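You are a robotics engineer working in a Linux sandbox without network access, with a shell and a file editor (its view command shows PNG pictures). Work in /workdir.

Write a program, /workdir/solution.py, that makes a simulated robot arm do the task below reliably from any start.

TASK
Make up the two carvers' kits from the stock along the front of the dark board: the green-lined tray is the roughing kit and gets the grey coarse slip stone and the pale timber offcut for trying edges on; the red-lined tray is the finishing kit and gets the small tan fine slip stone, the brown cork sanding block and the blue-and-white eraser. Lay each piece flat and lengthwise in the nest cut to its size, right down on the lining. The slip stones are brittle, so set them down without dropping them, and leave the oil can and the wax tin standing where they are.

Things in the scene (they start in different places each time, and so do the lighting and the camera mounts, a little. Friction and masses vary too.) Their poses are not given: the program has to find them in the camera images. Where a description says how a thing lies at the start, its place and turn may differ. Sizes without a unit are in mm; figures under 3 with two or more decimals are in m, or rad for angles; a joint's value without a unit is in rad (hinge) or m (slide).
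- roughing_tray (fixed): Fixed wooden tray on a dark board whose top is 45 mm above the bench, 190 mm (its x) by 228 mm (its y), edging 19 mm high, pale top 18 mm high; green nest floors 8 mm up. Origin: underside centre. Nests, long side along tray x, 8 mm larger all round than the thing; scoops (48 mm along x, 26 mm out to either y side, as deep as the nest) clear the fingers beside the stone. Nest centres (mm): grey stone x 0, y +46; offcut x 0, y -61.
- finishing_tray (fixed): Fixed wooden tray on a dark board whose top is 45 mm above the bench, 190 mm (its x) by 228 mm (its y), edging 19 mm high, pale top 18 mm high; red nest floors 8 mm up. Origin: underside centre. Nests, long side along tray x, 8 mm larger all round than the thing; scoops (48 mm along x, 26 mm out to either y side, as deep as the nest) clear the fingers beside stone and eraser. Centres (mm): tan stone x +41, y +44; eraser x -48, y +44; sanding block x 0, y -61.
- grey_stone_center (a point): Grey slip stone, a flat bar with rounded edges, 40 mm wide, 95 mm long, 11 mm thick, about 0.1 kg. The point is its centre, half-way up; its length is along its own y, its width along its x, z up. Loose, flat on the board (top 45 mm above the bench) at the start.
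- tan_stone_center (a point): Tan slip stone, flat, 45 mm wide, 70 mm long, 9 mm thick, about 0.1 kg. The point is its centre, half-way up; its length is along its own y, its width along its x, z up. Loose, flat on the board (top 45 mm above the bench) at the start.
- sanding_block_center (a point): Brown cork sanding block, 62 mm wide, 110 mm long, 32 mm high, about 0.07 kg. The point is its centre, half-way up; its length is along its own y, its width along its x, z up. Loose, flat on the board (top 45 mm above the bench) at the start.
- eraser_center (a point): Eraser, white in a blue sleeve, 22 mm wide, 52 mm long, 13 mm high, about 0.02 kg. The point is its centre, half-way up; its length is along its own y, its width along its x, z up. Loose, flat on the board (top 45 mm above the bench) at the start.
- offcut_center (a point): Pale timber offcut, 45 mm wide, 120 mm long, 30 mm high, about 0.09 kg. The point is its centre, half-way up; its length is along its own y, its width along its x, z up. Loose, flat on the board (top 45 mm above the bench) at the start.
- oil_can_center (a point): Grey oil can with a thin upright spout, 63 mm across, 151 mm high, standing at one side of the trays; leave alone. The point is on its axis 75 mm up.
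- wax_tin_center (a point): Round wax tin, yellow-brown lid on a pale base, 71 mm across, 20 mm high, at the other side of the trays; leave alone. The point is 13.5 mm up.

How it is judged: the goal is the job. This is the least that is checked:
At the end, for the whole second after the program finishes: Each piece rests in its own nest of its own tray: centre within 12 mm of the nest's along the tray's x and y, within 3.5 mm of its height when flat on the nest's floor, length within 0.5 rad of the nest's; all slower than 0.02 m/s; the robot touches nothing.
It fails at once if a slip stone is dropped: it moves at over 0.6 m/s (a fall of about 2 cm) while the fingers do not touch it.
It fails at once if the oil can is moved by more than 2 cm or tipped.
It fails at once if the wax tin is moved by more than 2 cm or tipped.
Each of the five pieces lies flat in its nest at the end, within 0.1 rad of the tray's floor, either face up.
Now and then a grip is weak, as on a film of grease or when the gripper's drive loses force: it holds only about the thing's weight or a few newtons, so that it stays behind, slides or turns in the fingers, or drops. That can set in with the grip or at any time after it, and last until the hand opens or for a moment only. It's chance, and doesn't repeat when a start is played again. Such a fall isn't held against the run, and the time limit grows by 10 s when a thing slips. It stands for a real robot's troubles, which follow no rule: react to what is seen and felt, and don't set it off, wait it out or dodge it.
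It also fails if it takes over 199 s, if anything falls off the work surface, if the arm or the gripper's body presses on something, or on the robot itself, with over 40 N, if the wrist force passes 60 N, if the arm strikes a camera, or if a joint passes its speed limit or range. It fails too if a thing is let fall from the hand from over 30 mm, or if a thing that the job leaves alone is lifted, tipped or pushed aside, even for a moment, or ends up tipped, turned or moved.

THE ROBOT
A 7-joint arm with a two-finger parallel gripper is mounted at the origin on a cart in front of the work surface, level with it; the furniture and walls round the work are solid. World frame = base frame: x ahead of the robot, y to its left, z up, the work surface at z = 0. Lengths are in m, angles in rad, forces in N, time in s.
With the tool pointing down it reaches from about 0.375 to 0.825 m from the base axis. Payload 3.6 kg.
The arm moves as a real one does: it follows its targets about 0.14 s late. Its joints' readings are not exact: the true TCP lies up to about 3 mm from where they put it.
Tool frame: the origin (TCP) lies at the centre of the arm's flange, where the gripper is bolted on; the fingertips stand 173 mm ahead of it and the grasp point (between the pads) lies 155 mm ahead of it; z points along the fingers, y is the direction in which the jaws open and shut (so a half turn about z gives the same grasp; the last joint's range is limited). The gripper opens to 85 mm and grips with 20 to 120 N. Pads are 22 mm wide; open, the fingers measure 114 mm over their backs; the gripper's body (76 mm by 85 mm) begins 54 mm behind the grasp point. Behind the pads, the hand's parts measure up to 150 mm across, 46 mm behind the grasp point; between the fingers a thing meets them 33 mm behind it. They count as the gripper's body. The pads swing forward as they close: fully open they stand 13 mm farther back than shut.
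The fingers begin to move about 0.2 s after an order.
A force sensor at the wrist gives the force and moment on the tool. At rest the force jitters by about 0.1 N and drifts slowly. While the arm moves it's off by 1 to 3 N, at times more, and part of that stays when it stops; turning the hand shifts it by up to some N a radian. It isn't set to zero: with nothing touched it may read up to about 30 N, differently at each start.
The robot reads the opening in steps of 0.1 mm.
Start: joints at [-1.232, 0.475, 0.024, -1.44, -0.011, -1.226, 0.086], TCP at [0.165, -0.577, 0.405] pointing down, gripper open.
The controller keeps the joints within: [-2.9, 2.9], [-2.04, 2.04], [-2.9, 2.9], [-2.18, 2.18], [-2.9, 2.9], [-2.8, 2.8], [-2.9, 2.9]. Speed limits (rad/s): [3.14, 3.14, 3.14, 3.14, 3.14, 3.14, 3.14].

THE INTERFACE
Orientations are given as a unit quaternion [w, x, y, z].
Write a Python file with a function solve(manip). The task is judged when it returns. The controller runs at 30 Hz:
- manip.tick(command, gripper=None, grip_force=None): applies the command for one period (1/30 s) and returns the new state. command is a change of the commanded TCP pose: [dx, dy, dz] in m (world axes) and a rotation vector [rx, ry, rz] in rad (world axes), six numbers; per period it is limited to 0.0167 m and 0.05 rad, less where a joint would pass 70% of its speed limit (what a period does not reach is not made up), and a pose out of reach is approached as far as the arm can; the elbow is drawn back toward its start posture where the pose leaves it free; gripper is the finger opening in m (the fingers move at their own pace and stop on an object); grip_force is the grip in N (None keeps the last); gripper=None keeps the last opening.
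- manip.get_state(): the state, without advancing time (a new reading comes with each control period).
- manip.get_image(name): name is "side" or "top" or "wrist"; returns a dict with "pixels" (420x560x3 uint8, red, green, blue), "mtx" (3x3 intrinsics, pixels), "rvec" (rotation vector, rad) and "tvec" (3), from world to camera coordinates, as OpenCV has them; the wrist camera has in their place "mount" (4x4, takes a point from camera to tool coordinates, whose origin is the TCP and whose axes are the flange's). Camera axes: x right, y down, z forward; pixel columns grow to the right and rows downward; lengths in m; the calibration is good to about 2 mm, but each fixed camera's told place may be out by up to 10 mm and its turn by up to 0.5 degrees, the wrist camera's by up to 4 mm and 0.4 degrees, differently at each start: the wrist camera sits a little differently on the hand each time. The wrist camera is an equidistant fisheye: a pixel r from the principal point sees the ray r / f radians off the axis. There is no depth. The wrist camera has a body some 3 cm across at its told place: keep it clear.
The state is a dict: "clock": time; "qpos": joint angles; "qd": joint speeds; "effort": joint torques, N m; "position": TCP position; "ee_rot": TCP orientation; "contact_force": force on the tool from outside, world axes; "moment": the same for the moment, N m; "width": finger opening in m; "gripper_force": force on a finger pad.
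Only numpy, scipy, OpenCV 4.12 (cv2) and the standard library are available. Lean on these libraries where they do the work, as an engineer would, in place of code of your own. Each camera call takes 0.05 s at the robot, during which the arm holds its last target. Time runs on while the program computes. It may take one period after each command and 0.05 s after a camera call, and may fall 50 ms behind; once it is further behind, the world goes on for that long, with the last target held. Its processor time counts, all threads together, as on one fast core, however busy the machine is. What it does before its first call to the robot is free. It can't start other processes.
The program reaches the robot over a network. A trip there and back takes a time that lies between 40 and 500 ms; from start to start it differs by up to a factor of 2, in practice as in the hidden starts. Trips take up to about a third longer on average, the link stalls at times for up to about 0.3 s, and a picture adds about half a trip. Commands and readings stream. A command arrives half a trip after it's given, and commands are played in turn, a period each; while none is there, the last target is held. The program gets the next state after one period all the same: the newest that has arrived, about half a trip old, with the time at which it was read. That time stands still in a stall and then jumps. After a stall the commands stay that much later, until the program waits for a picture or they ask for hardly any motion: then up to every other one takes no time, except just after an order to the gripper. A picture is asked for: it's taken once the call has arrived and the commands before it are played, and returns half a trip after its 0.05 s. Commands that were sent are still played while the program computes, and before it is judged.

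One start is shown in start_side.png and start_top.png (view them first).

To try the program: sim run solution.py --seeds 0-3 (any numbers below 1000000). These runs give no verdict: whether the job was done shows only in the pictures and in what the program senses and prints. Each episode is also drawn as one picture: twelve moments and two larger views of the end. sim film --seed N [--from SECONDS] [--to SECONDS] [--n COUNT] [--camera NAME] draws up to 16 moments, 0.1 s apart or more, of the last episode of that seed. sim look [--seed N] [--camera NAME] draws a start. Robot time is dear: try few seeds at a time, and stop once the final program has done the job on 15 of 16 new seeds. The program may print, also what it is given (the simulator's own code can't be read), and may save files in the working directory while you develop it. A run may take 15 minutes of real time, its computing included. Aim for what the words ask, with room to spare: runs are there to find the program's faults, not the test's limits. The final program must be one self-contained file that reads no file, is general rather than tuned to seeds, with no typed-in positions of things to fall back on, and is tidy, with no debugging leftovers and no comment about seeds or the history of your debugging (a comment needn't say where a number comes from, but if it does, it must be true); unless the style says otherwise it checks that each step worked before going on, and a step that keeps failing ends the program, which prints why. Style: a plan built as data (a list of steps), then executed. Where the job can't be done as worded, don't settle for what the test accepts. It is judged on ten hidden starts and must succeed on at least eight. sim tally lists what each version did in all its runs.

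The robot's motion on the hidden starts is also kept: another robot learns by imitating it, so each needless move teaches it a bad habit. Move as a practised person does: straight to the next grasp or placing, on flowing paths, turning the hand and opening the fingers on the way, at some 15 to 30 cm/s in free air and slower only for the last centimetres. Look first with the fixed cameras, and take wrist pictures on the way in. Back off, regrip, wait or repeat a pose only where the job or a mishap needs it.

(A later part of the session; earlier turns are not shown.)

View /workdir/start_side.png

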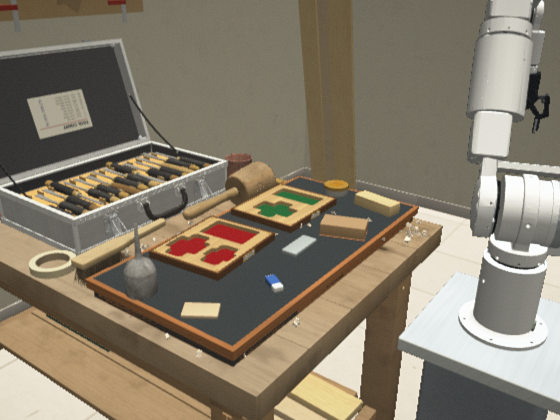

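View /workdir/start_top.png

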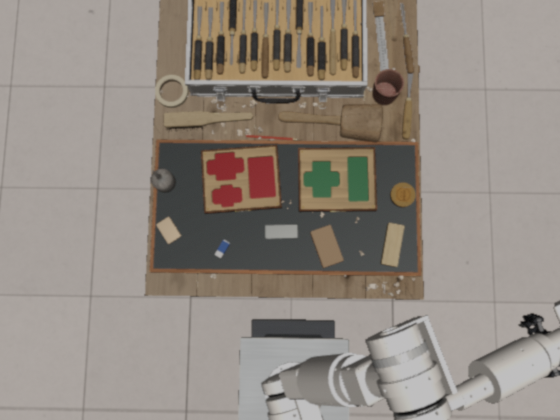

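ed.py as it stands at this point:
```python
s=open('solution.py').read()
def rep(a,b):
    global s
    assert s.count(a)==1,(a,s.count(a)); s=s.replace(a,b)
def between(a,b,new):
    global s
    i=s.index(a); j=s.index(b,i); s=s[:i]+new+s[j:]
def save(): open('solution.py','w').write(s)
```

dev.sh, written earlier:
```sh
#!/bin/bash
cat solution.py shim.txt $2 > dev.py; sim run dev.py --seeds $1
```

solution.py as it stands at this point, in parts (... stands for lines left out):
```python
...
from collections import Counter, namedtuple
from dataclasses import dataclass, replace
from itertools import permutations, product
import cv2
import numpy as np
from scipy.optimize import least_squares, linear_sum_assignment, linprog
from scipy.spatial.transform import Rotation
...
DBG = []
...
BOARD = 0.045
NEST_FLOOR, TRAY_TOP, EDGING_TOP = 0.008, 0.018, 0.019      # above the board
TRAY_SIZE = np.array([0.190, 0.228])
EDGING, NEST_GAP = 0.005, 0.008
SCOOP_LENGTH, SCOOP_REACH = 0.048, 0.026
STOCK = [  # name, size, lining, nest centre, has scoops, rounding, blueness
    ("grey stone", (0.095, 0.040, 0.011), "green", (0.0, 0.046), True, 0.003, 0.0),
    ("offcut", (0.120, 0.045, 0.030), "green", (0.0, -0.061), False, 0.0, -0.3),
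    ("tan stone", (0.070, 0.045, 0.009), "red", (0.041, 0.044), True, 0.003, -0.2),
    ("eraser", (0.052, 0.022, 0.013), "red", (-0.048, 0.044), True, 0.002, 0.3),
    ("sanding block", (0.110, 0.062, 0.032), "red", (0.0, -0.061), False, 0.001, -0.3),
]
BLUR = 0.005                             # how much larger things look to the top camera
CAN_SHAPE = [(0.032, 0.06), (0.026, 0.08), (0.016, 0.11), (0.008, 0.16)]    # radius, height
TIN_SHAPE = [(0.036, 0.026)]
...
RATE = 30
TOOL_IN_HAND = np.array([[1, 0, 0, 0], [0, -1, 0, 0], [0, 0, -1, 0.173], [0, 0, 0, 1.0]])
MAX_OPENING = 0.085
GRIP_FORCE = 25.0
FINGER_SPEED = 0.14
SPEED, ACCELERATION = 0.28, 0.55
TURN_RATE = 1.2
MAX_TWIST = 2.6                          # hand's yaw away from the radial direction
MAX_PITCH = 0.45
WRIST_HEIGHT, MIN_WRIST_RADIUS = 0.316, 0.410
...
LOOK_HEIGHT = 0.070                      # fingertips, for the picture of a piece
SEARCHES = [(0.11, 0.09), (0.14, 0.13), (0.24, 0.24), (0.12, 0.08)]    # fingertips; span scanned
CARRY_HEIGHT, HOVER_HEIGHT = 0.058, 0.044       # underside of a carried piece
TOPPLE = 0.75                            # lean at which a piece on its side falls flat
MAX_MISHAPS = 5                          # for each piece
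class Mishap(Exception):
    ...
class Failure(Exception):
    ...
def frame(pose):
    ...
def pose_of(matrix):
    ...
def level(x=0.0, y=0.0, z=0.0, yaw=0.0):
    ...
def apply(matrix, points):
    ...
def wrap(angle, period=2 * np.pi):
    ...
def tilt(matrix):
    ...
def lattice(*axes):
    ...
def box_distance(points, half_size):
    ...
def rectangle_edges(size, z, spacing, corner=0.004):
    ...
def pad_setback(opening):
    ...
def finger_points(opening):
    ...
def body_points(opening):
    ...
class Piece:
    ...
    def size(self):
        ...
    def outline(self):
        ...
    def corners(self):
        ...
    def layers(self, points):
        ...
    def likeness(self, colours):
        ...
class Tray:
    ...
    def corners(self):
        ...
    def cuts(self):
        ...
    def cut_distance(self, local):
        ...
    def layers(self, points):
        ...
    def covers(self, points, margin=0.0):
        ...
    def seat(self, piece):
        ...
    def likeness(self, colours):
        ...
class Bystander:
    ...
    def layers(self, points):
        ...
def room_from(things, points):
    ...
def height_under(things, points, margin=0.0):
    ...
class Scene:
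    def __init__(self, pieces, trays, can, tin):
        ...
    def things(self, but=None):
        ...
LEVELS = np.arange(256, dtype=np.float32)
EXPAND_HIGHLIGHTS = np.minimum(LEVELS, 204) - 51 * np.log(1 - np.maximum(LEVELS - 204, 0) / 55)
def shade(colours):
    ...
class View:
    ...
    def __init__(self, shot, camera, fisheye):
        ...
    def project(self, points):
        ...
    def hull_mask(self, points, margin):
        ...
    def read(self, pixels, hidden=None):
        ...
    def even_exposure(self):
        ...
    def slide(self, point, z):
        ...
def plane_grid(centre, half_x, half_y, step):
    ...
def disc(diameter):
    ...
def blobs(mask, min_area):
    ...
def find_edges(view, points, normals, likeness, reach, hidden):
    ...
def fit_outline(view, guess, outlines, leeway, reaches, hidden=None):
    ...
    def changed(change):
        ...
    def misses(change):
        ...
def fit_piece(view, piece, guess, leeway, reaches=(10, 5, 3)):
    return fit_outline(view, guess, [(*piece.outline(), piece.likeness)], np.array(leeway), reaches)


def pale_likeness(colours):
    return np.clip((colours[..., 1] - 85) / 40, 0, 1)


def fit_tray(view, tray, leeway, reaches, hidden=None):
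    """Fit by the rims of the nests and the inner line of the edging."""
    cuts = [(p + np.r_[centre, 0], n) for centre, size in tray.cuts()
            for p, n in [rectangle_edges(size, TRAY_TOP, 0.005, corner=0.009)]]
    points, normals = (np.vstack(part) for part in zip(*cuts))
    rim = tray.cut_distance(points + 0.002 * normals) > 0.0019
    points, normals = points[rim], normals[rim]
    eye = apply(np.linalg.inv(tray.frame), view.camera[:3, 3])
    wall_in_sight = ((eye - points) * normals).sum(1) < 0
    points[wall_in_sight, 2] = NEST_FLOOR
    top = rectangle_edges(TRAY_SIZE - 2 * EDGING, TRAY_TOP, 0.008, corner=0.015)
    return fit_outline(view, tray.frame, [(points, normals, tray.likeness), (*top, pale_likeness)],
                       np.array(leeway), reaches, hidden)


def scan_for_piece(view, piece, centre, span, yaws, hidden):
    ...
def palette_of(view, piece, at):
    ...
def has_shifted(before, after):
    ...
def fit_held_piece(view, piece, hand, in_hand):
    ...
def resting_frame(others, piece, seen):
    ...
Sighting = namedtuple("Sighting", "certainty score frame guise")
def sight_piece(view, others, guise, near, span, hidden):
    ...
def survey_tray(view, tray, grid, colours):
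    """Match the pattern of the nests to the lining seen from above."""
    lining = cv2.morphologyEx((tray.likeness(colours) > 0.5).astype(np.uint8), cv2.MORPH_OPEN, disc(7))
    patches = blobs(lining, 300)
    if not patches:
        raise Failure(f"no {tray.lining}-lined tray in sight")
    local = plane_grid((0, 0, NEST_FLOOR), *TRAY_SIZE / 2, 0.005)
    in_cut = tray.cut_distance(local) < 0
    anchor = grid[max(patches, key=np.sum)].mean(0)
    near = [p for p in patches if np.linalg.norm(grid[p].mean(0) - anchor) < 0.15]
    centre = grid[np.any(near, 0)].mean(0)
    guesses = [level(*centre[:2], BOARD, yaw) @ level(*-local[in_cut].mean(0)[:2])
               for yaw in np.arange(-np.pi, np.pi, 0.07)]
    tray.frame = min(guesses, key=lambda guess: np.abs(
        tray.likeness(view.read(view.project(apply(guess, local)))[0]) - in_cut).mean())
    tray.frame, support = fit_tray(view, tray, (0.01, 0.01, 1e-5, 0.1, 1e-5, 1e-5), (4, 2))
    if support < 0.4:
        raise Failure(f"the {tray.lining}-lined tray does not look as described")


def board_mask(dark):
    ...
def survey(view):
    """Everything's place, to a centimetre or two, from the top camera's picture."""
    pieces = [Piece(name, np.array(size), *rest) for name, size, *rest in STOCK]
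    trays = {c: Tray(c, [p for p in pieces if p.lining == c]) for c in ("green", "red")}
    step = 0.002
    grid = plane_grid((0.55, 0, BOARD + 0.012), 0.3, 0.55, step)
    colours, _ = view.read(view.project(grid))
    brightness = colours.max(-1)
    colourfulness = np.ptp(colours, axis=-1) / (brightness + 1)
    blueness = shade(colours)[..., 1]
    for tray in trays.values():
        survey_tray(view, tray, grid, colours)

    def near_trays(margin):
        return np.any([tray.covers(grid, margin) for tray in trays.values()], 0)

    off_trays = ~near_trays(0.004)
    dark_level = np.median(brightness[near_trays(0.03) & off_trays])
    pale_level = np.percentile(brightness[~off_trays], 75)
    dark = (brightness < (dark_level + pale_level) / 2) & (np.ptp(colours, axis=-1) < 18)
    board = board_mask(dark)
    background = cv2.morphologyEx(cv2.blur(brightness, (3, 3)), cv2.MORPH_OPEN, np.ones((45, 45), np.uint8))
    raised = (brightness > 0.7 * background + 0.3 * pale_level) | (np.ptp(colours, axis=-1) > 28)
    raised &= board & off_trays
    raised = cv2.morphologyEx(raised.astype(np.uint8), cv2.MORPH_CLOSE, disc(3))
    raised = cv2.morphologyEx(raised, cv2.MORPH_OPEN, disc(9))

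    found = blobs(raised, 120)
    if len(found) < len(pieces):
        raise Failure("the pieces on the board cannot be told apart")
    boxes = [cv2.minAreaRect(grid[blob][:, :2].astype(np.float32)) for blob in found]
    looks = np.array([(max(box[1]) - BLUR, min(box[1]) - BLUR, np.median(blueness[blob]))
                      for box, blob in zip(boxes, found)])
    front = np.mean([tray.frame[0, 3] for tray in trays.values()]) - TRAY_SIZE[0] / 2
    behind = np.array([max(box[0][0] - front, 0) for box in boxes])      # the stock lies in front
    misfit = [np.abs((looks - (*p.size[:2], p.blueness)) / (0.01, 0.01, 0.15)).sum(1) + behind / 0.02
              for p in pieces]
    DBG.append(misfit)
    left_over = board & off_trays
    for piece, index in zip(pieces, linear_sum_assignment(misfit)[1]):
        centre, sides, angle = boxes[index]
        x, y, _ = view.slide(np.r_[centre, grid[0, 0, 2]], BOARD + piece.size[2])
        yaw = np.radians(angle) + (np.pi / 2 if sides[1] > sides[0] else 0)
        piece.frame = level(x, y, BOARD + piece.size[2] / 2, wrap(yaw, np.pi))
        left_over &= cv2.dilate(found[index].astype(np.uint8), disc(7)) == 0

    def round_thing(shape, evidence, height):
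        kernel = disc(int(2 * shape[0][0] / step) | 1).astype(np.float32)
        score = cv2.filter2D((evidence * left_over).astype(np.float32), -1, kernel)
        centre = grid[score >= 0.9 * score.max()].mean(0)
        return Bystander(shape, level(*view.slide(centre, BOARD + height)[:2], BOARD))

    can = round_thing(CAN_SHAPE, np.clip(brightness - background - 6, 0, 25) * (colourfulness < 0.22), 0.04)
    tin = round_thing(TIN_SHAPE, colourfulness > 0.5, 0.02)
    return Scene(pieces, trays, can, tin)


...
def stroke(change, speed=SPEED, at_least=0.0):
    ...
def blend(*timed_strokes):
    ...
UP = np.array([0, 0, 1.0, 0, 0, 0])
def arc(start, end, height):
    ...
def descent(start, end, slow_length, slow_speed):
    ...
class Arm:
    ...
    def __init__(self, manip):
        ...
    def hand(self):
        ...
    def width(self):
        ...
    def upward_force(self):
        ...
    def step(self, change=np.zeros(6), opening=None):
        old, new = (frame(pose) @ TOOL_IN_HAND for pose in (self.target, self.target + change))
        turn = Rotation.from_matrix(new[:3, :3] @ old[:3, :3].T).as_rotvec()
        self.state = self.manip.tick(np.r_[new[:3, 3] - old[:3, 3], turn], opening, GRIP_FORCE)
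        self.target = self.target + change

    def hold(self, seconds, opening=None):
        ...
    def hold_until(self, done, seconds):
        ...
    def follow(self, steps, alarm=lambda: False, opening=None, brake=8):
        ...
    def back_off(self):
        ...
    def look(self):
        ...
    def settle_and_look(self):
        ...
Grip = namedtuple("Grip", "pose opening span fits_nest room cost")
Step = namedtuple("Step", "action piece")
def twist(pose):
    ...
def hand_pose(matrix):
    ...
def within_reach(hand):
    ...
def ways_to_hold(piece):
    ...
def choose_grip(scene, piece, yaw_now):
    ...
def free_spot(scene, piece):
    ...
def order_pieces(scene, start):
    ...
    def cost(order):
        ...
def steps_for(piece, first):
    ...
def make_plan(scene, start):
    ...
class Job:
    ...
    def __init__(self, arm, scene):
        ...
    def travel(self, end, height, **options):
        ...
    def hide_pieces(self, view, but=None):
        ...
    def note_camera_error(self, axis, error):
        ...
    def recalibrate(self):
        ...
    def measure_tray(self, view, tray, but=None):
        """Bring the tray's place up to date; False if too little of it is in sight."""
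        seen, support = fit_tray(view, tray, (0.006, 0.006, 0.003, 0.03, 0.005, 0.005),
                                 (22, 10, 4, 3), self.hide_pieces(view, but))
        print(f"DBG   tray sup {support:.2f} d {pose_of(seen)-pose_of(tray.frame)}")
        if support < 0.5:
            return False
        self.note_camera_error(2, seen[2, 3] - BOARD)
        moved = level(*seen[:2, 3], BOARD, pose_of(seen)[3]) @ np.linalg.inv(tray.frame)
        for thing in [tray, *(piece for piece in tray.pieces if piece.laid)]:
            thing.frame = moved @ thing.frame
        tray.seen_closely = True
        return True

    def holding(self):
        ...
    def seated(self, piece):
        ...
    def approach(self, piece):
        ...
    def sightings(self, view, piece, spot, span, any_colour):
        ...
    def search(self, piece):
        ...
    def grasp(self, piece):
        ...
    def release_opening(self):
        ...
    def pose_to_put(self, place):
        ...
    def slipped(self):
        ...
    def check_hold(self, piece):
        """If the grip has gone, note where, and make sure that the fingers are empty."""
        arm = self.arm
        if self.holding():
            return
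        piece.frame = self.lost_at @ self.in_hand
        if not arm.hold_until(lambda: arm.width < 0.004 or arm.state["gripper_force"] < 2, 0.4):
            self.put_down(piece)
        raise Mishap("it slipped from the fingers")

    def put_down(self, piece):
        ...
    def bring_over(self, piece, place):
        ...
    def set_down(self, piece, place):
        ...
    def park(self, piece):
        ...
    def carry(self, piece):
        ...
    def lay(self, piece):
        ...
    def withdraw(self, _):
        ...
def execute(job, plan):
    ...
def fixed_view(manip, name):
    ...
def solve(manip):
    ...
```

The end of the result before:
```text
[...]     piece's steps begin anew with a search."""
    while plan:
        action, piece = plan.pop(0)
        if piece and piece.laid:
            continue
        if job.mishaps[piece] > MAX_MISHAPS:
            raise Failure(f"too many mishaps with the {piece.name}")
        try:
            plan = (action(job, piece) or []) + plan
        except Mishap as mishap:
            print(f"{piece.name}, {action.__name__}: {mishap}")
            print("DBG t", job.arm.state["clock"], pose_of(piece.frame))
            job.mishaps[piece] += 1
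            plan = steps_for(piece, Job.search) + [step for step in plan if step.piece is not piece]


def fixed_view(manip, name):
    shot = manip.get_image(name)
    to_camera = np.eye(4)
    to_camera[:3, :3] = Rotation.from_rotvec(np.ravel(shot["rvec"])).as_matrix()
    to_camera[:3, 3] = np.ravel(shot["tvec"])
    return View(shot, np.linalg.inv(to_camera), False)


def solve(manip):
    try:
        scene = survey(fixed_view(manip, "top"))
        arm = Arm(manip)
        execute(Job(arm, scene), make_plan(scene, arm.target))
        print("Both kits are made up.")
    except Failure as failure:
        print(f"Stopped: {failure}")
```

```bash
cd /workdir; cat > edit.py <<'E'
from ed import *
rep("""        self.state = self.manip.tick(np.r_[new[:3, 3] - old[:3, 3], turn], opening, GRIP_FORCE)
""","""        force = None if opening is None else GRIP_FORCE
        self.state = self.manip.tick(np.r_[new[:3, 3] - old[:3, 3], turn], opening, force)
""")
rep("""arm.width < 0.004 or arm.state["gripper_force"] < 2, 0.4)""","arm.width < 0.004, 0.9)")
rep("""        seen, support = fit_tray(view, tray, (0.006, 0.006, 0.003, 0.03, 0.005, 0.005),
                                 (22, 10, 4, 3), self.hide_pieces(view, but))
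""","""        hidden, fits = self.hide_pieces(view, but), []
        for offset in 0.012 * np.array([(0, 0), (1, 0), (-1, 0), (0, 1), (0, -1)]):
            fits.append(fit_tray(view, tray, level(*offset) @ tray.frame,
                                 (0.006, 0.006, 0.003, 0.03, 0.005, 0.005), (22, 10, 4, 3), hidden))
            if fits[-1][1] > 0.75:
                break
        seen, support = max(fits, key=lambda fit: fit[1])
""")
rep("def fit_tray(view, tray, leeway","def fit_tray(view, tray, guess, leeway")
rep("np.linalg.inv(tray.frame), view.camera","np.linalg.inv(guess), view.camera")
rep("fit_outline(view, tray.frame, [","fit_outline(view, guess, [")
rep("    tray.frame = min(guesses","    best = min(guesses")
rep("fit_tray(view, tray, (0.01,","fit_tray(view, tray, best, (0.01,")
rep("    DBG.append(misfit)\n","");rep("DBG = []\n","")
save()
E
python3 edit.py; sed -n '1,/^# -* motion/p' solution.py; ./dev.sh 20-25 > log4.txt;  grep -v -E "DBG|drawn|printed" log4.txt | cut -c1-200; grep -E "DBG (lay|set)" log4.txt
```

```text
"""Make up two carvers' kits: lay five pieces in the nests of two lined trays.

The top camera gives the layout, from which the plan (a list of steps) is built.
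The wrist camera measures each piece and each nest on the way in, and checks each
grip and each placing while the fingers are at work.

A pose is [x, y, z, yaw, pitch, roll].  All frames have z up.  A piece's x is its
length; the hand's origin is the tip of the shut fingers and its jaws work along y.
"""
from collections import Counter, namedtuple
from dataclasses import dataclass, replace
from itertools import permutations, product

import cv2
import numpy as np
from scipy.optimize import least_squares, linear_sum_assignment, linprog
from scipy.spatial.transform import Rotation

cv2.setNumThreads(1)

# Scene
BOARD = 0.045
NEST_FLOOR, TRAY_TOP, EDGING_TOP = 0.008, 0.018, 0.019      # above the board
TRAY_SIZE = np.array([0.190, 0.228])
EDGING, NEST_GAP = 0.005, 0.008
SCOOP_LENGTH, SCOOP_REACH = 0.048, 0.026
STOCK = [  # name, size, lining, nest centre, has scoops, rounding, blueness
    ("grey stone", (0.095, 0.040, 0.011), "green", (0.0, 0.046), True, 0.003, 0.0),
    ("offcut", (0.120, 0.045, 0.030), "green", (0.0, -0.061), False, 0.0, -0.3),
    ("tan stone", (0.070, 0.045, 0.009), "red", (0.041, 0.044), True, 0.003, -0.2),
    ("eraser", (0.052, 0.022, 0.013), "red", (-0.048, 0.044), True, 0.002, 0.3),
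    ("sanding block", (0.110, 0.062, 0.032), "red", (0.0, -0.061), False, 0.001, -0.3),
]
BLUR = 0.005                             # how much larger things look to the top camera
CAN_SHAPE = [(0.032, 0.06), (0.026, 0.08), (0.016, 0.11), (0.008, 0.16)]    # radius, height
TIN_SHAPE = [(0.036, 0.026)]

# Robot
RATE = 30
TOOL_IN_HAND = np.array([[1, 0, 0, 0], [0, -1, 0, 0], [0, 0, -1, 0.173], [0, 0, 0, 1.0]])
MAX_OPENING = 0.085
GRIP_FORCE = 25.0
FINGER_SPEED = 0.14
SPEED, ACCELERATION = 0.28, 0.55
TURN_RATE = 1.2
MAX_TWIST = 2.6                          # hand's yaw away from the radial direction
MAX_PITCH = 0.45
WRIST_HEIGHT, MIN_WRIST_RADIUS = 0.316, 0.410

# Heights above the board
LOOK_HEIGHT = 0.070                      # fingertips, for the picture of a piece
SEARCHES = [(0.11, 0.09), (0.14, 0.13), (0.24, 0.24), (0.12, 0.08)]    # fingertips; span scanned
CARRY_HEIGHT, HOVER_HEIGHT = 0.058, 0.044       # underside of a carried piece
TOPPLE = 0.75                            # lean at which a piece on its side falls flat
MAX_MISHAPS = 5                          # for each piece


class Mishap(Exception):
    """A step did not work; the piece has to be found and taken again."""


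class Failure(Exception):
    """The job cannot go on."""


# ---------------------------------------------------------------- geometry

def frame(pose):
    matrix = np.eye(4)
    matrix[:3, :3] = Rotation.from_euler("ZYX", pose[3:]).as_matrix()
    matrix[:3, 3] = pose[:3]
    return matrix


def pose_of(matrix):
    return np.r_[matrix[:3, 3], Rotation.from_matrix(matrix[:3, :3]).as_euler("ZYX")]


def level(x=0.0, y=0.0, z=0.0, yaw=0.0):
    return frame([x, y, z, yaw, 0.0, 0.0])


def apply(matrix, points):
    return points @ matrix[:3, :3].T + matrix[:3, 3]


def wrap(angle, period=2 * np.pi):
    return (angle + period / 2) % period - period / 2


def tilt(matrix):
    return np.arccos(np.clip(matrix[2, 2], -1, 1))


def lattice(*axes):
    return np.array(list(product(*axes)), float)


def box_distance(points, half_size):
    """Signed distance of points from a box about the origin."""
    excess = np.abs(points) - half_size
    return np.linalg.norm(np.maximum(excess, 0), axis=-1) + np.minimum(excess.max(-1), 0)


def rectangle_edges(size, z, spacing, corner=0.004):
    """Points along a rectangle's sides, short of its corners, and their outward normals."""
    points, normals = [], []
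    for axis, sign in product((0, 1), (-1, 1)):
        run = size[1 - axis] / 2 - corner
        side = np.full((max(int(2 * run / spacing), 6), 3), z)
        side[:, axis] = sign * size[axis] / 2
        side[:, 1 - axis] = np.linspace(-run, run, len(side))
        points.append(side)
        normals.append(np.tile(sign * np.eye(3)[axis], (len(side), 1)))
    return np.vstack(points), np.vstack(normals)


def pad_setback(opening):
    """How far the fingertips stand behind their shut position; they swing on a link."""
    link, shut = 0.0575, -0.0055
    return np.sqrt(link ** 2 - shut ** 2) - np.sqrt(link ** 2 - (shut + opening / 2) ** 2)


def finger_points(opening):
    """The undersides of the two fingertips."""
    across = opening / 2 + np.linspace(0, 0.0145, 4)
    return lattice(np.linspace(-0.011, 0.011, 6), np.r_[across, -across], [pad_setback(opening)])


def body_points(opening):
    """The undersides of the knuckles, the housing and the camera."""
    across = np.linspace(-1, 1, 11)
    return np.vstack([
        lattice((-0.015, 0, 0.015), across * (opening / 2 + 0.033), [pad_setback(opening) + 0.04]),
        lattice((-0.015, 0.015), across * 0.07, [0.08]),
        lattice((-0.038, -0.02, 0.02, 0.038), across[::2] * 0.043, [0.072]),
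        lattice((0.05, 0.068, 0.086), (-0.039, -0.019, 0.001), [0.122])])


# ---------------------------------------------------------------- things
# Each thing is a stack of flat-topped layers: `layers` gives for each the level
# distance of some points from its outline, and the height of its top.

@dataclass(eq=False)
class Piece:
    name: str
    flat_size: np.ndarray            # length, width, height
    lining: str
    nest: tuple
    scooped: bool
    rounding: float                  # its outline is seen this far below its top
    blueness: float                  # log of blue over green
    frame: np.ndarray = None         # of its centre
    palette: np.ndarray = None       # its colours in the wrist camera
    seen_closely: bool = False
    on_side: bool = False
    laid: bool = False

    @property
    def size(self):
        return self.flat_size[[0, 2, 1]] if self.on_side else self.flat_size

    def outline(self):
        return rectangle_edges(self.size - 0.0004, self.size[2] / 2 - self.rounding, self.size[0] / 36)

    def corners(self):
        return lattice(*np.outer(self.size / 2, (-1, 1)))

    def layers(self, points):
        local = apply(level(yaw=-pose_of(self.frame)[3]), points - self.frame[:3, 3])
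        yield box_distance(local[..., :2], self.size[:2] / 2), apply(self.frame, self.corners())[:, 2].max()

    def likeness(self, colours):
        """From 0 to 1: how much the colours look like this piece's top face."""
        if self.palette is None:
            brightness = colours.max(-1)
            return np.clip(2.5 * (brightness / np.percentile(brightness, 25) - 1.4), 0, 1)
        shades = shade(colours)
        misfit = np.min([(((shades - c) / (0.05, 0.09, 0.3)) ** 2).sum(-1) for c in self.palette], 0)
        return np.exp(-misfit / 2)


@dataclass(eq=False)
class Tray:
    lining: str
    pieces: list
    frame: np.ndarray = None         # of the centre of its underside
    seen_closely: bool = False

    def corners(self):
        return lattice(*np.outer(TRAY_SIZE / 2, (-1, 1)), (0, EDGING_TOP))

    def cuts(self):
        """Centre and size of the rectangles that make up the nests and scoops."""
        for piece in self.pieces:
            size = piece.flat_size[:2] + 2 * NEST_GAP
            yield np.array(piece.nest), size
            if piece.scooped:
                yield np.array(piece.nest), np.array([SCOOP_LENGTH, size[1] + 2 * SCOOP_REACH])

    def cut_distance(self, local):
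        return np.min([box_distance(local[..., :2] - c, s / 2) for c, s in self.cuts()], 0)

    def layers(self, points):
        local = apply(np.linalg.inv(self.frame), points)
        outside = box_distance(local[..., :2], TRAY_SIZE / 2)
        yield outside, BOARD + NEST_FLOOR
        yield np.maximum(outside, -self.cut_distance(local)), BOARD + TRAY_TOP
        yield np.maximum(outside, -outside - EDGING), BOARD + EDGING_TOP

    def covers(self, points, margin=0.0):
        local = apply(np.linalg.inv(self.frame), points)
        return box_distance(local[..., :2], TRAY_SIZE / 2) < margin

    def seat(self, piece):
        """Frame of the piece lying in its nest."""
        return self.frame @ level(*piece.nest, NEST_FLOOR + piece.flat_size[2] / 2)

    def likeness(self, colours):
        """From 0 to 1: how much the colours look like this tray's lining."""
        red, green, blue = np.moveaxis(np.log(colours + 4), -1, 0)
        if self.lining == "red":
            return np.clip((red - green - 0.5) / 0.2, 0, 1)
        return np.clip((green - np.maximum(red, blue) - 0.1) / 0.12, 0, 1)


@dataclass(eq=False)
class Bystander:
    shape: list
    frame: np.ndarray
    seen_closely: bool = False

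    def layers(self, points):
        from_axis = np.linalg.norm(points[..., :2] - self.frame[:2, 3], axis=-1)
        return [(from_axis - radius, BOARD + height) for radius, height in self.shape]


def room_from(things, points):
    """Level distance of each point from what reaches its height; negative inside."""
    room = np.where(points[..., 2] < BOARD + 0.0005, -0.05, 1.0)
    for thing in things:
        for distance, top in thing.layers(points):
            room = np.minimum(room, np.where(points[..., 2] < top + 0.0005, distance, 1.0))
    return room


def height_under(things, points, margin=0.0):
    """Height of the surface at each point, with the things grown by the margin."""
    return np.max([np.where(distance < margin, top, BOARD)
                   for thing in things for distance, top in thing.layers(points)], 0)


class Scene:
    def __init__(self, pieces, trays, can, tin):
        self.pieces, self.trays, self.can, self.tin = pieces, trays, can, tin
        self.stock_row = np.array([piece.frame[:2, 3] for piece in pieces])

    def things(self, but=None):
        return [t for t in (*self.pieces, *self.trays.values(), self.can, self.tin) if t is not but]


# ---------------------------------------------------------------- vision

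# The cameras compress the brightest fifth of their range, which would shift the hues.
LEVELS = np.arange(256, dtype=np.float32)
EXPAND_HIGHLIGHTS = np.minimum(LEVELS, 204) - 51 * np.log(1 - np.maximum(LEVELS - 204, 0) / 55)


def shade(colours):
    """Two hue measures and the brightness, all logarithmic."""
    red, green, blue = np.moveaxis(np.log(colours + 4), -1, 0)
    return np.stack([red - green, blue - green, (red + green + blue) / 3], -1)


class View:
    """A picture with its camera; `hidden` marks pixels that do not show the scene."""

    def __init__(self, shot, camera, fisheye):
        self.pixels = EXPAND_HIGHLIGHTS[np.asarray(shot["pixels"])]
        self.matrix = np.asarray(shot["mtx"])
        self.camera, self.fisheye = camera, fisheye
        self.hidden = np.zeros(self.pixels.shape[:2], np.uint8)

    def project(self, points):
        local = (points - self.camera[:3, 3]) @ self.camera[:3, :3]
        if self.fisheye:
            radius = np.hypot(local[..., 0], local[..., 1]) + 1e-12
            scale = np.arctan2(radius, local[..., 2]) / radius
        else:
            scale = 1 / local[..., 2]
        return local[..., :2] * scale[..., None] * np.diag(self.matrix)[:2] + self.matrix[:2, 2]

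    def hull_mask(self, points, margin):
        """Pixels covered by the convex body with these corners."""
        between = (points[:, None] + points[None]).reshape(-1, 3) / 2
        hull = cv2.convexHull(self.project(between).round().astype(np.int32))
        mask = cv2.fillConvexPoly(np.zeros_like(self.hidden), hull, 1)
        return cv2.polylines(mask, [hull], True, 1, 2 * margin)

    def read(self, pixels, hidden=None):
        """Colours at a 2-D array of pixel positions, and which of them are in sight."""
        pixels = pixels.astype(np.float32)
        hidden = self.hidden if hidden is None else hidden
        colours = cv2.remap(self.pixels, pixels, None, cv2.INTER_LINEAR, None, cv2.BORDER_REPLICATE)
        covered = cv2.remap(hidden, pixels, None, cv2.INTER_NEAREST, None, cv2.BORDER_CONSTANT, 1)
        return colours, covered == 0

    def even_exposure(self):
        """Scale the picture so that the dark board always has the same brightness."""
        colours = self.pixels[::4, ::4][self.hidden[::4, ::4] == 0]
        brightness = colours.max(-1)
        board = brightness[(np.ptp(colours, axis=-1) < 0.25 * brightness) & (brightness < 120)]
        if len(board) > 150:
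            self.pixels *= np.clip(65 / np.median(board), 0.6, 1.6)

    def slide(self, point, z):
        """The point at height z on the same line of sight."""
        eye = self.camera[:3, 3]
        return eye + (point - eye) * (z - eye[2]) / (point[2] - eye[2])


def plane_grid(centre, half_x, half_y, step):
    """Level grid of points, with x along the columns and y along the rows."""
    x, y = np.meshgrid(*(step * np.arange(-round(h / step), round(h / step) + 1)
                         for h in (half_x, half_y)))
    return np.stack([x, y, 0 * x], -1) + centre


def disc(diameter):
    return cv2.getStructuringElement(cv2.MORPH_ELLIPSE, (diameter, diameter))


def blobs(mask, min_area):
    count, labels, stats, _ = cv2.connectedComponentsWithStats(mask.astype(np.uint8))
    return [labels == i for i in range(1, count) if stats[i, cv2.CC_STAT_AREA] >= min_area]


def find_edges(view, points, normals, likeness, reach, hidden):
    """Look along each normal for the step where the likeness ends.

    Returns the pixel found, the image normal and a weight from 0 to 1 (-1: not in sight).
    """
    start = view.project(points)
    tangents = np.cross(normals, (0, 0, 1.0))
    along = view.project(points + 1e-3 * tangents) - start
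    out = along[:, ::-1] * (1, -1) / np.linalg.norm(along, axis=1, keepdims=True)
    out *= np.sign((out * (view.project(points + 1e-3 * normals) - start)).sum(1))[:, None]
    steps = np.arange(-reach - 3, reach + 3.1, 0.5)
    colours, in_sight = view.read(start[:, None] + steps[:, None] * out[:, None], hidden)
    like = likeness(colours)
    slope = np.linalg.norm(colours[:, 7:-5] - colours[:, 5:-7], axis=-1)
    peak = np.zeros(slope.shape, bool)
    peak[:, 1:-1] = (slope[:, 1:-1] >= slope[:, :-2]) & (slope[:, 1:-1] > slope[:, 2:])
    inner = np.maximum(like[:, :-12], like[:, 2:-10])
    outer = np.minimum(like[:, 12:], like[:, 9:-3])
    score = peak * np.tanh(slope / 15) * np.clip(inner - outer, 0, 1) * in_sight[:, :-12] * in_sight[:, 12:]
    best = (score * (1 - 0.3 * np.abs(steps[6:-6]) / reach) * slope ** 0.2).argmax(1).clip(1, slope.shape[1] - 2)
    rows = np.arange(len(best))
    before, at, after = (slope[rows, best + i] for i in (-1, 0, 1))
    fraction = np.clip((after - before) / (2 * (2 * at - before - after) + 1e-6), -0.5, 0.5)
    found = start + (steps[6:-6][best] + 0.5 * fraction)[:, None] * out
    middle = len(steps) // 2
    visible = in_sight[:, middle - 6] & in_sight[:, middle + 6]
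    return found, out, np.where(visible, score[rows, best], -1)
< truncated lines 365-425 >
...2)
    colours, in_sight = view.read(view.project(plane_grid(top, half, half, step)), hidden)
    like = np.where(in_sight, piece.likeness(colours), 0.3).astype(np.float32)
    middle, reach = len(like) // 2, round(span / step)
    window = np.s_[middle - reach:middle + reach + 1]
    inner = tuple(int(s / step) - 1 | 1 for s in piece.size[:2])
    outer = tuple(n + 6 for n in inner)
    best_score, best = -np.inf, None
    for yaw in yaws:
        turn = cv2.getRotationMatrix2D((middle, middle), np.degrees(yaw), 1)
        turned = cv2.warpAffine(like, turn, like.shape)
        patch, whole = (cv2.boxFilter(turned, -1, k, normalize=False) for k in (inner, outer))
        score = patch / np.prod(inner) - 0.6 * (whole - patch) / (np.prod(outer) - np.prod(inner))
        _, top_score, _, place = cv2.minMaxLoc(score[window, window])
        if top_score > best_score:
            best_score = top_score
            best = level(*centre, yaw) @ level(*(np.array(place) - reach) * step)
    return best, best_score


def palette_of(view, piece, at):
    """The main shades of the piece's top face."""
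    grid = plane_grid((0, 0, piece.size[2] / 2), *(piece.size[:2] / 2 - 0.003), 0.002)
    colours, in_sight = view.read(view.project(apply(at, grid)))
    if in_sight.sum() < 20:
        return None
    cv2.setRNGSeed(0)
    _, labels, centres = cv2.kmeans(shade(colours[in_sight]), 3, None,
                                    (cv2.TERM_CRITERIA_MAX_ITER, 10, 0), 1, cv2.KMEANS_PP_CENTERS)
    return centres[np.bincount(labels.ravel(), minlength=3) > 0.12 * len(labels)]


def has_shifted(before, after):
    return np.linalg.norm((after - before)[:3, 3]) > 0.002 or tilt(after @ np.linalg.inv(before)) > 0.07


def fit_held_piece(view, piece, hand, in_hand):
    """The piece's frame in the hand's, or None.  Between the pads it can slide down and pitch."""
    fits = []
    for pitch, drop in product((0, 0.2, -0.2, 0.4, -0.4, 0.7, -0.7), (0, 0.006)):
        guess = level(z=-drop) @ in_hand @ frame([0, 0, 0, 0, pitch, 0])
        leeway = (0.0007 + 0.004 * abs(pitch), 0.0003, 0.004, 0.005, 0.1, 0.003)
        seen, support = fit_piece(view, piece, hand @ guess, leeway, (12, 5, 3))
        seen = np.linalg.inv(hand) @ seen
        if support > 0.75 and not has_shifted(in_hand, seen):
            return seen
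        if support > 0.6 and seen[2, 3] < in_hand[2, 3] + 0.003:
            fits.append((support - 0.1 * tilt(seen @ np.linalg.inv(in_hand)), seen))
    return max(fits, key=lambda fit: fit[0])[1] if fits else None


def resting_frame(others, piece, seen):
    """How the piece would rest about where it was seen, and how far that is from what was seen.

    One picture tells height and tilt only roughly; what the piece lies on tells them better.
    """
    to_top = np.array([0, 0, piece.size[2] / 2])
    underside = plane_grid(-to_top, *piece.size[:2] / 2, 0.0025).reshape(-1, 3)
    plane_terms = np.c_[np.ones(len(underside)), underside[:, :2]]
    top, yaw = apply(seen, to_top), pose_of(seen)[3]
    top_corners = piece.corners()[1::2]
    best, best_mismatch = seen, np.inf
    for stance, margin in product((seen, level(*top - to_top, yaw)), (-0.002, 0.0, -0.005, 0.002)):
        heights = height_under(others, apply(stance, underside), margin)
        z, along, across = linprog((1, 0, 0), -plane_terms, -heights, bounds=(None, None)).x
        if np.hypot(along, across) < 0.9:
            rest = frame([0, 0, z + to_top[2], yaw, -np.arcsin(along), np.arcsin(across)])
            rest[:2, 3] = (top - apply(rest, to_top))[:2]
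            mismatch = np.abs(apply(rest, top_corners) - apply(seen, top_corners)).max()
            if mismatch < best_mismatch:
                best, best_mismatch = rest, mismatch
    return best, best_mismatch


# certainty: 2 sure, 1 likely, 0 a mere patch of colour; guise: the piece as it was looked for
Sighting = namedtuple("Sighting", "certainty score frame guise")


def sight_piece(view, others, guise, near, span, hidden):
    """The best match for a piece near a point; it may lie aslant or on other things."""
    to_top = np.array([0, 0, guise.size[2] / 2])
    centre = np.r_[near[:2], BOARD + NEST_FLOOR] + to_top
    rough, score = scan_for_piece(view, guise, centre, span, np.arange(0, np.pi, 0.1), hidden)
    fits = []
    for height in (0, TRAY_TOP, 0.032):
        guess = rough.copy()
        guess[:3, 3] = view.slide(rough[:3, 3] + to_top, BOARD + height + guise.size[2]) - to_top
        fits.append(fit_piece(view, guise, guess, (0.006, 0.006, 0.008, 0.1, 0.2, 0.2), (12, 6, 4, 3)))
    seen, support = max(fits, key=lambda fit: fit[1])
    in_sight = view.read(view.project(apply(seen, guise.outline()[0]))[None])[1].mean()
    print(f"DBG sight side {guise.on_side} score {score:.2f} vis {in_sight:.2f}", np.array([f[1] for f in fits]), pose_of(seen))
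    if support < 0.75 or in_sight < 0.7:
        return Sighting(0, score, rough, guise)
    rest, mismatch = resting_frame(others, guise, seen)
    print(f"DBG rest {pose_of(rest)} {mismatch:.4f}")
    if mismatch > 0.02:
        return Sighting(0, score, rough, guise)
    top = apply(rest, to_top)
    rest[:3, 3] += view.slide(apply(seen, to_top), top[2]) - top
    rest, rest_support = fit_piece(view, guise, rest, (0.004, 0.004, 1e-5, 0.05, 1e-5, 1e-5), (4, 3))
    if mismatch < 0.012 or rest_support > 0.75:
        return Sighting(2, score, rest, guise)
    return Sighting(int(support > 0.85), score, seen, guise)


def survey_tray(view, tray, grid, colours):
    """Match the pattern of the nests to the lining seen from above."""
    lining = cv2.morphologyEx((tray.likeness(colours) > 0.5).astype(np.uint8), cv2.MORPH_OPEN, disc(7))
    patches = blobs(lining, 300)
    if not patches:
        raise Failure(f"no {tray.lining}-lined tray in sight")
    local = plane_grid((0, 0, NEST_FLOOR), *TRAY_SIZE / 2, 0.005)
    in_cut = tray.cut_distance(local) < 0
    anchor = grid[max(patches, key=np.sum)].mean(0)
    near = [p for p in patches if np.linalg.norm(grid[p].mean(0) - anchor) < 0.15]
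    centre = grid[np.any(near, 0)].mean(0)
    guesses = [level(*centre[:2], BOARD, yaw) @ level(*-local[in_cut].mean(0)[:2])
               for yaw in np.arange(-np.pi, np.pi, 0.07)]
    best = min(guesses, key=lambda guess: np.abs(
        tray.likeness(view.read(view.project(apply(guess, local)))[0]) - in_cut).mean())
    tray.frame, support = fit_tray(view, tray, best, (0.01, 0.01, 1e-5, 0.1, 1e-5, 1e-5), (4, 2))
    if support < 0.4:
        raise Failure(f"the {tray.lining}-lined tray does not look as described")


def board_mask(dark):
    """The rectangle that the dark pixels fill, less whatever sticks out over its rim."""
    dark = max(blobs(cv2.morphologyEx(dark.astype(np.uint8), cv2.MORPH_OPEN, disc(5)), 1), key=np.sum)
    angle = np.radians(cv2.minAreaRect(cv2.findNonZero(dark.astype(np.uint8)))[2])
    rows, columns = np.indices(dark.shape)
    inside = np.ones(dark.shape, bool)
    for direction in (angle, angle + np.pi / 2):
        line = (columns * np.cos(direction) + rows * np.sin(direction) + sum(dark.shape)).astype(int)
        counts = np.bincount(line[dark])
        filled = np.flatnonzero(counts > 0.25 * counts.max())
        inside &= (line >= filled[0]) & (line <= filled[-1])
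    return inside


def survey(view):
    """Everything's place, to a centimetre or two, from the top camera's picture."""
    pieces = [Piece(name, np.array(size), *rest) for name, size, *rest in STOCK]
    trays = {c: Tray(c, [p for p in pieces if p.lining == c]) for c in ("green", "red")}
    step = 0.002
    grid = plane_grid((0.55, 0, BOARD + 0.012), 0.3, 0.55, step)
    colours, _ = view.read(view.project(grid))
    brightness = colours.max(-1)
    colourfulness = np.ptp(colours, axis=-1) / (brightness + 1)
    blueness = shade(colours)[..., 1]
    for tray in trays.values():
        survey_tray(view, tray, grid, colours)

    def near_trays(margin):
        return np.any([tray.covers(grid, margin) for tray in trays.values()], 0)

    off_trays = ~near_trays(0.004)
    dark_level = np.median(brightness[near_trays(0.03) & off_trays])
    pale_level = np.percentile(brightness[~off_trays], 75)
    dark = (brightness < (dark_level + pale_level) / 2) & (np.ptp(colours, axis=-1) < 18)
    board = board_mask(dark)
    background = cv2.morphologyEx(cv2.blur(brightness, (3, 3)), cv2.MORPH_OPEN, np.ones((45, 45), np.uint8))
    raised = (brightness > 0.7 * background + 0.3 * pale_level) | (np.ptp(colours, axis=-1) > 28)
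    raised &= board & off_trays
    raised = cv2.morphologyEx(raised.astype(np.uint8), cv2.MORPH_CLOSE, disc(3))
    raised = cv2.morphologyEx(raised, cv2.MORPH_OPEN, disc(9))

    found = blobs(raised, 120)
    if len(found) < len(pieces):
        raise Failure("the pieces on the board cannot be told apart")
    boxes = [cv2.minAreaRect(grid[blob][:, :2].astype(np.float32)) for blob in found]
    looks = np.array([(max(box[1]) - BLUR, min(box[1]) - BLUR, np.median(blueness[blob]))
                      for box, blob in zip(boxes, found)])
    front = np.mean([tray.frame[0, 3] for tray in trays.values()]) - TRAY_SIZE[0] / 2
    behind = np.array([max(box[0][0] - front, 0) for box in boxes])      # the stock lies in front
    misfit = [np.abs((looks - (*p.size[:2], p.blueness)) / (0.01, 0.01, 0.15)).sum(1) + behind / 0.02
              for p in pieces]
    left_over = board & off_trays
    for piece, index in zip(pieces, linear_sum_assignment(misfit)[1]):
        centre, sides, angle = boxes[index]
        x, y, _ = view.slide(np.r_[centre, grid[0, 0, 2]], BOARD + piece.size[2])
        yaw = np.radians(angle) + (np.pi / 2 if sides[1] > sides[0] else 0)
        piece.frame = level(x, y, BOARD + piece.size[2] / 2, wrap(yaw, np.pi))
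        left_over &= cv2.dilate(found[index].astype(np.uint8), disc(7)) == 0

    def round_thing(shape, evidence, height):
        kernel = disc(int(2 * shape[0][0] / step) | 1).astype(np.float32)
        score = cv2.filter2D((evidence * left_over).astype(np.float32), -1, kernel)
        centre = grid[score >= 0.9 * score.max()].mean(0)
        return Bystander(shape, level(*view.slide(centre, BOARD + height)[:2], BOARD))

    can = round_thing(CAN_SHAPE, np.clip(brightness - background - 6, 0, 25) * (colourfulness < 0.22), 0.04)
    tin = round_thing(TIN_SHAPE, colourfulness > 0.5, 0.02)
    return Scene(pieces, trays, can, tin)


# ---------------------------------------------------------------- motion
seed 20: ran (50.4 s, 0.24 s of it while the program computed)
  peaks (forces smoothed over 0.04 s; joint_speed as a share of its limit): {'wrist_N': 14.43, 'joint_speed': 0.49}
    Both kits are made up.
    /workdir/d/r_014_56.pkl
seed 21: ran (52.89 s, 0.29 s of it while the program computed)
  peaks (forces smoothed over 0.04 s; joint_speed as a share of its limit): {'wrist_N': 20.1, 'joint_speed': 0.46}
    Both kits are made up.
    /workdir/d/r_016_57.pkl
seed 22: ran (51.91 s, 0.28 s of it while the program computed)
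  peaks (forces smoothed over 0.04 s; joint_speed as a share of its limit): {'wrist_N': 10.32, 'joint_speed': 0.27}
    Both kits are made up.
    /workdir/d/r_015_54.pkl
seed 23: ran (55.0 s, 0.21 s of it while the program computed)
  peaks (forces smoothed over 0.04 s; joint_speed as a share of its limit): {'wrist_N': 13.86, 'joint_speed': 0.43}
    grey stone: the grip feels weak, gripping again
    Both kits are made up.
    /workdir/d/r_017_55.pkl
seed 24: ran (54.09 s, 0.37 s of it while the program computed)
  peaks (forces smoothed over 0.04 s; joint_speed as a share of its limit): {'wrist_N': 18.76, 'joint_speed': 0.39}
    eraser: not made out in the hand, going by the feel of the grip
    Both kits are made up.
    /workdir/d/r_018_87.pkl
seed 25: ran (52.01 s, 0.33 s of it while the program computed)
  peaks (forces smoothed over 0.04 s; joint_speed as a share of its limit): {'wrist_N': 14.73, 'joint_speed': 0.38}
    eraser: it has shifted in the fingers, allowing for that
    Both kits are made up.
    /workdir/d/r_019_95.pkl
6 run
    DBG set F 6.9
    DBG lay sup 0.96 [-0.0026  0.0057 -0.      0.0082 -0.0002 -0.0002] t 10.6
    DBG set F 8.6
    DBG lay sup 0.98 [-0.0009 -0.0012  0.0005 -0.0031 -0.0014  0.0025] t 20.3
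    DBG set F 8.8
    DBG lay sup 0.68 [-0.0007 -0.0007  0.0003 -0.0121 -0.0001  0.0012] t 29.8
    DBG set F 2.5
    DBG lay sup 0.95 [-0.0024 -0.0011  0.0003 -0.0019 -0.0018  0.0017] t 39.0
    DBG set F 1.4
    DBG lay sup 1.00 [-0.0001 -0.0012  0.0007 -0.0061 -0.0007  0.0035] t 48.1
    DBG set F 0.2
    DBG lay sup 1.00 [ 0.0006 -0.0001 -0.0003 -0.0005  0.0014 -0.0014] t 10.9
    DBG set F 5.7
    DBG lay sup 0.82 [ 0.0027 -0.0018  0.     -0.0071  0.0006  0.0004] t 20.9
    DBG set F 1.7
    DBG lay sup 1.00 [ 0.     -0.001  -0.0005 -0.001   0.0021 -0.0029] t 30.1
    DBG set F 15.5
    DBG lay sup 0.62 [ 0.0008 -0.0017  0.0002 -0.0012 -0.001   0.0011] t 41.0
    DBG set F 2.4
    DBG lay sup 1.00 [-0.0003  0.0005 -0.0003  0.0024  0.0011 -0.002 ] t 50.5
    DBG set F 0.7
    DBG lay sup 0.71 [-0.0012  0.0013  0.0003  0.0016 -0.0018  0.0015] t 10.9
    DBG set F 2.0
    DBG lay sup 0.82 [ 0.002  -0.0005  0.      0.0102  0.0008  0.    ] t 20.1
    DBG set F 10.8
    DBG lay sup 1.00 [-0.0003  0.0001 -0.0003  0.0015  0.0014 -0.0017] t 30.1
    DBG set F 0.6
    DBG lay sup 1.00 [-0.0001 -0.0005 -0.0004  0.0009  0.0006 -0.0022] t 39.4
    DBG set F 7.6
    DBG lay sup 1.00 [-0.0001 -0.0001  0.0005 -0.0015 -0.0026  0.0026] t 49.7
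    DBG set F 4.5
    DBG lay sup 0.97 [0.0019 0.0019 0.0001 0.0053 0.0007 0.0003] t 10.9
    DBG set F 0.8
    DBG lay sup 1.00 [-0.0005  0.0009 -0.0001 -0.0007  0.0008 -0.0003] t 22.5
    DBG set F 0.7
    DBG lay sup 0.87 [ 0.0014 -0.0006  0.0001 -0.0001  0.0018  0.0002] t 31.9
    DBG set F 0.2
    DBG lay sup 1.00 [ 0.0004 -0.0003  0.0001  0.0019  0.0006  0.0008] t 42.2
    DBG set F 4.4
    DBG lay sup 1.00 [ 0.0003 -0.0003  0.0005 -0.0021 -0.0027  0.0028] t 52.7
    DBG set F 0.2
    DBG lay sup 0.81 [ 0.0018  0.0033 -0.0003  0.0094 -0.004  -0.0009] t 11.5
    DBG set F 7.6
    DBG lay sup 0.97 [ 0.0004 -0.0003 -0.0003 -0.004   0.0001 -0.0025] t 21.7
    DBG set F 8.1
    DBG lay sup 0.98 [ 0.0022 -0.0005  0.0003 -0.0014 -0.0016  0.0017] t 32.0
    DBG set F 1.2
    DBG lay sup 1.00 [-0.0003 -0.0002  0.0005 -0.0007 -0.0028  0.003 ] t 42.3
    DBG set F 0.0
    DBG lay sup 1.00 [-0.0002 -0.0003 -0.0003 -0.0012  0.0012 -0.0023] t 51.8
    DBG set F 13.5
    DBG lay sup 0.90 [ 0.004  -0.0017  0.0003  0.0139  0.0017  0.0013] t 11.8
    DBG set F -0.2
    DBG lay sup 1.00 [ 0.0007 -0.0007 -0.0006  0.0014  0.0008 -0.0043] t 20.6
    DBG set F 0.2
    DBG lay sup 0.94 [-0.     -0.0009  0.0004  0.0009 -0.0028  0.0023] t 30.5
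    DBG set F -0.2
    DBG lay sup 1.00 [ 0.     -0.0003 -0.0005 -0.0011  0.002  -0.0033] t 39.6
    DBG set F 13.5
    DBG lay sup 0.96 [ 0.0019  0.0002  0.0002  0.0003 -0.0017  0.0014] t 49.7
```

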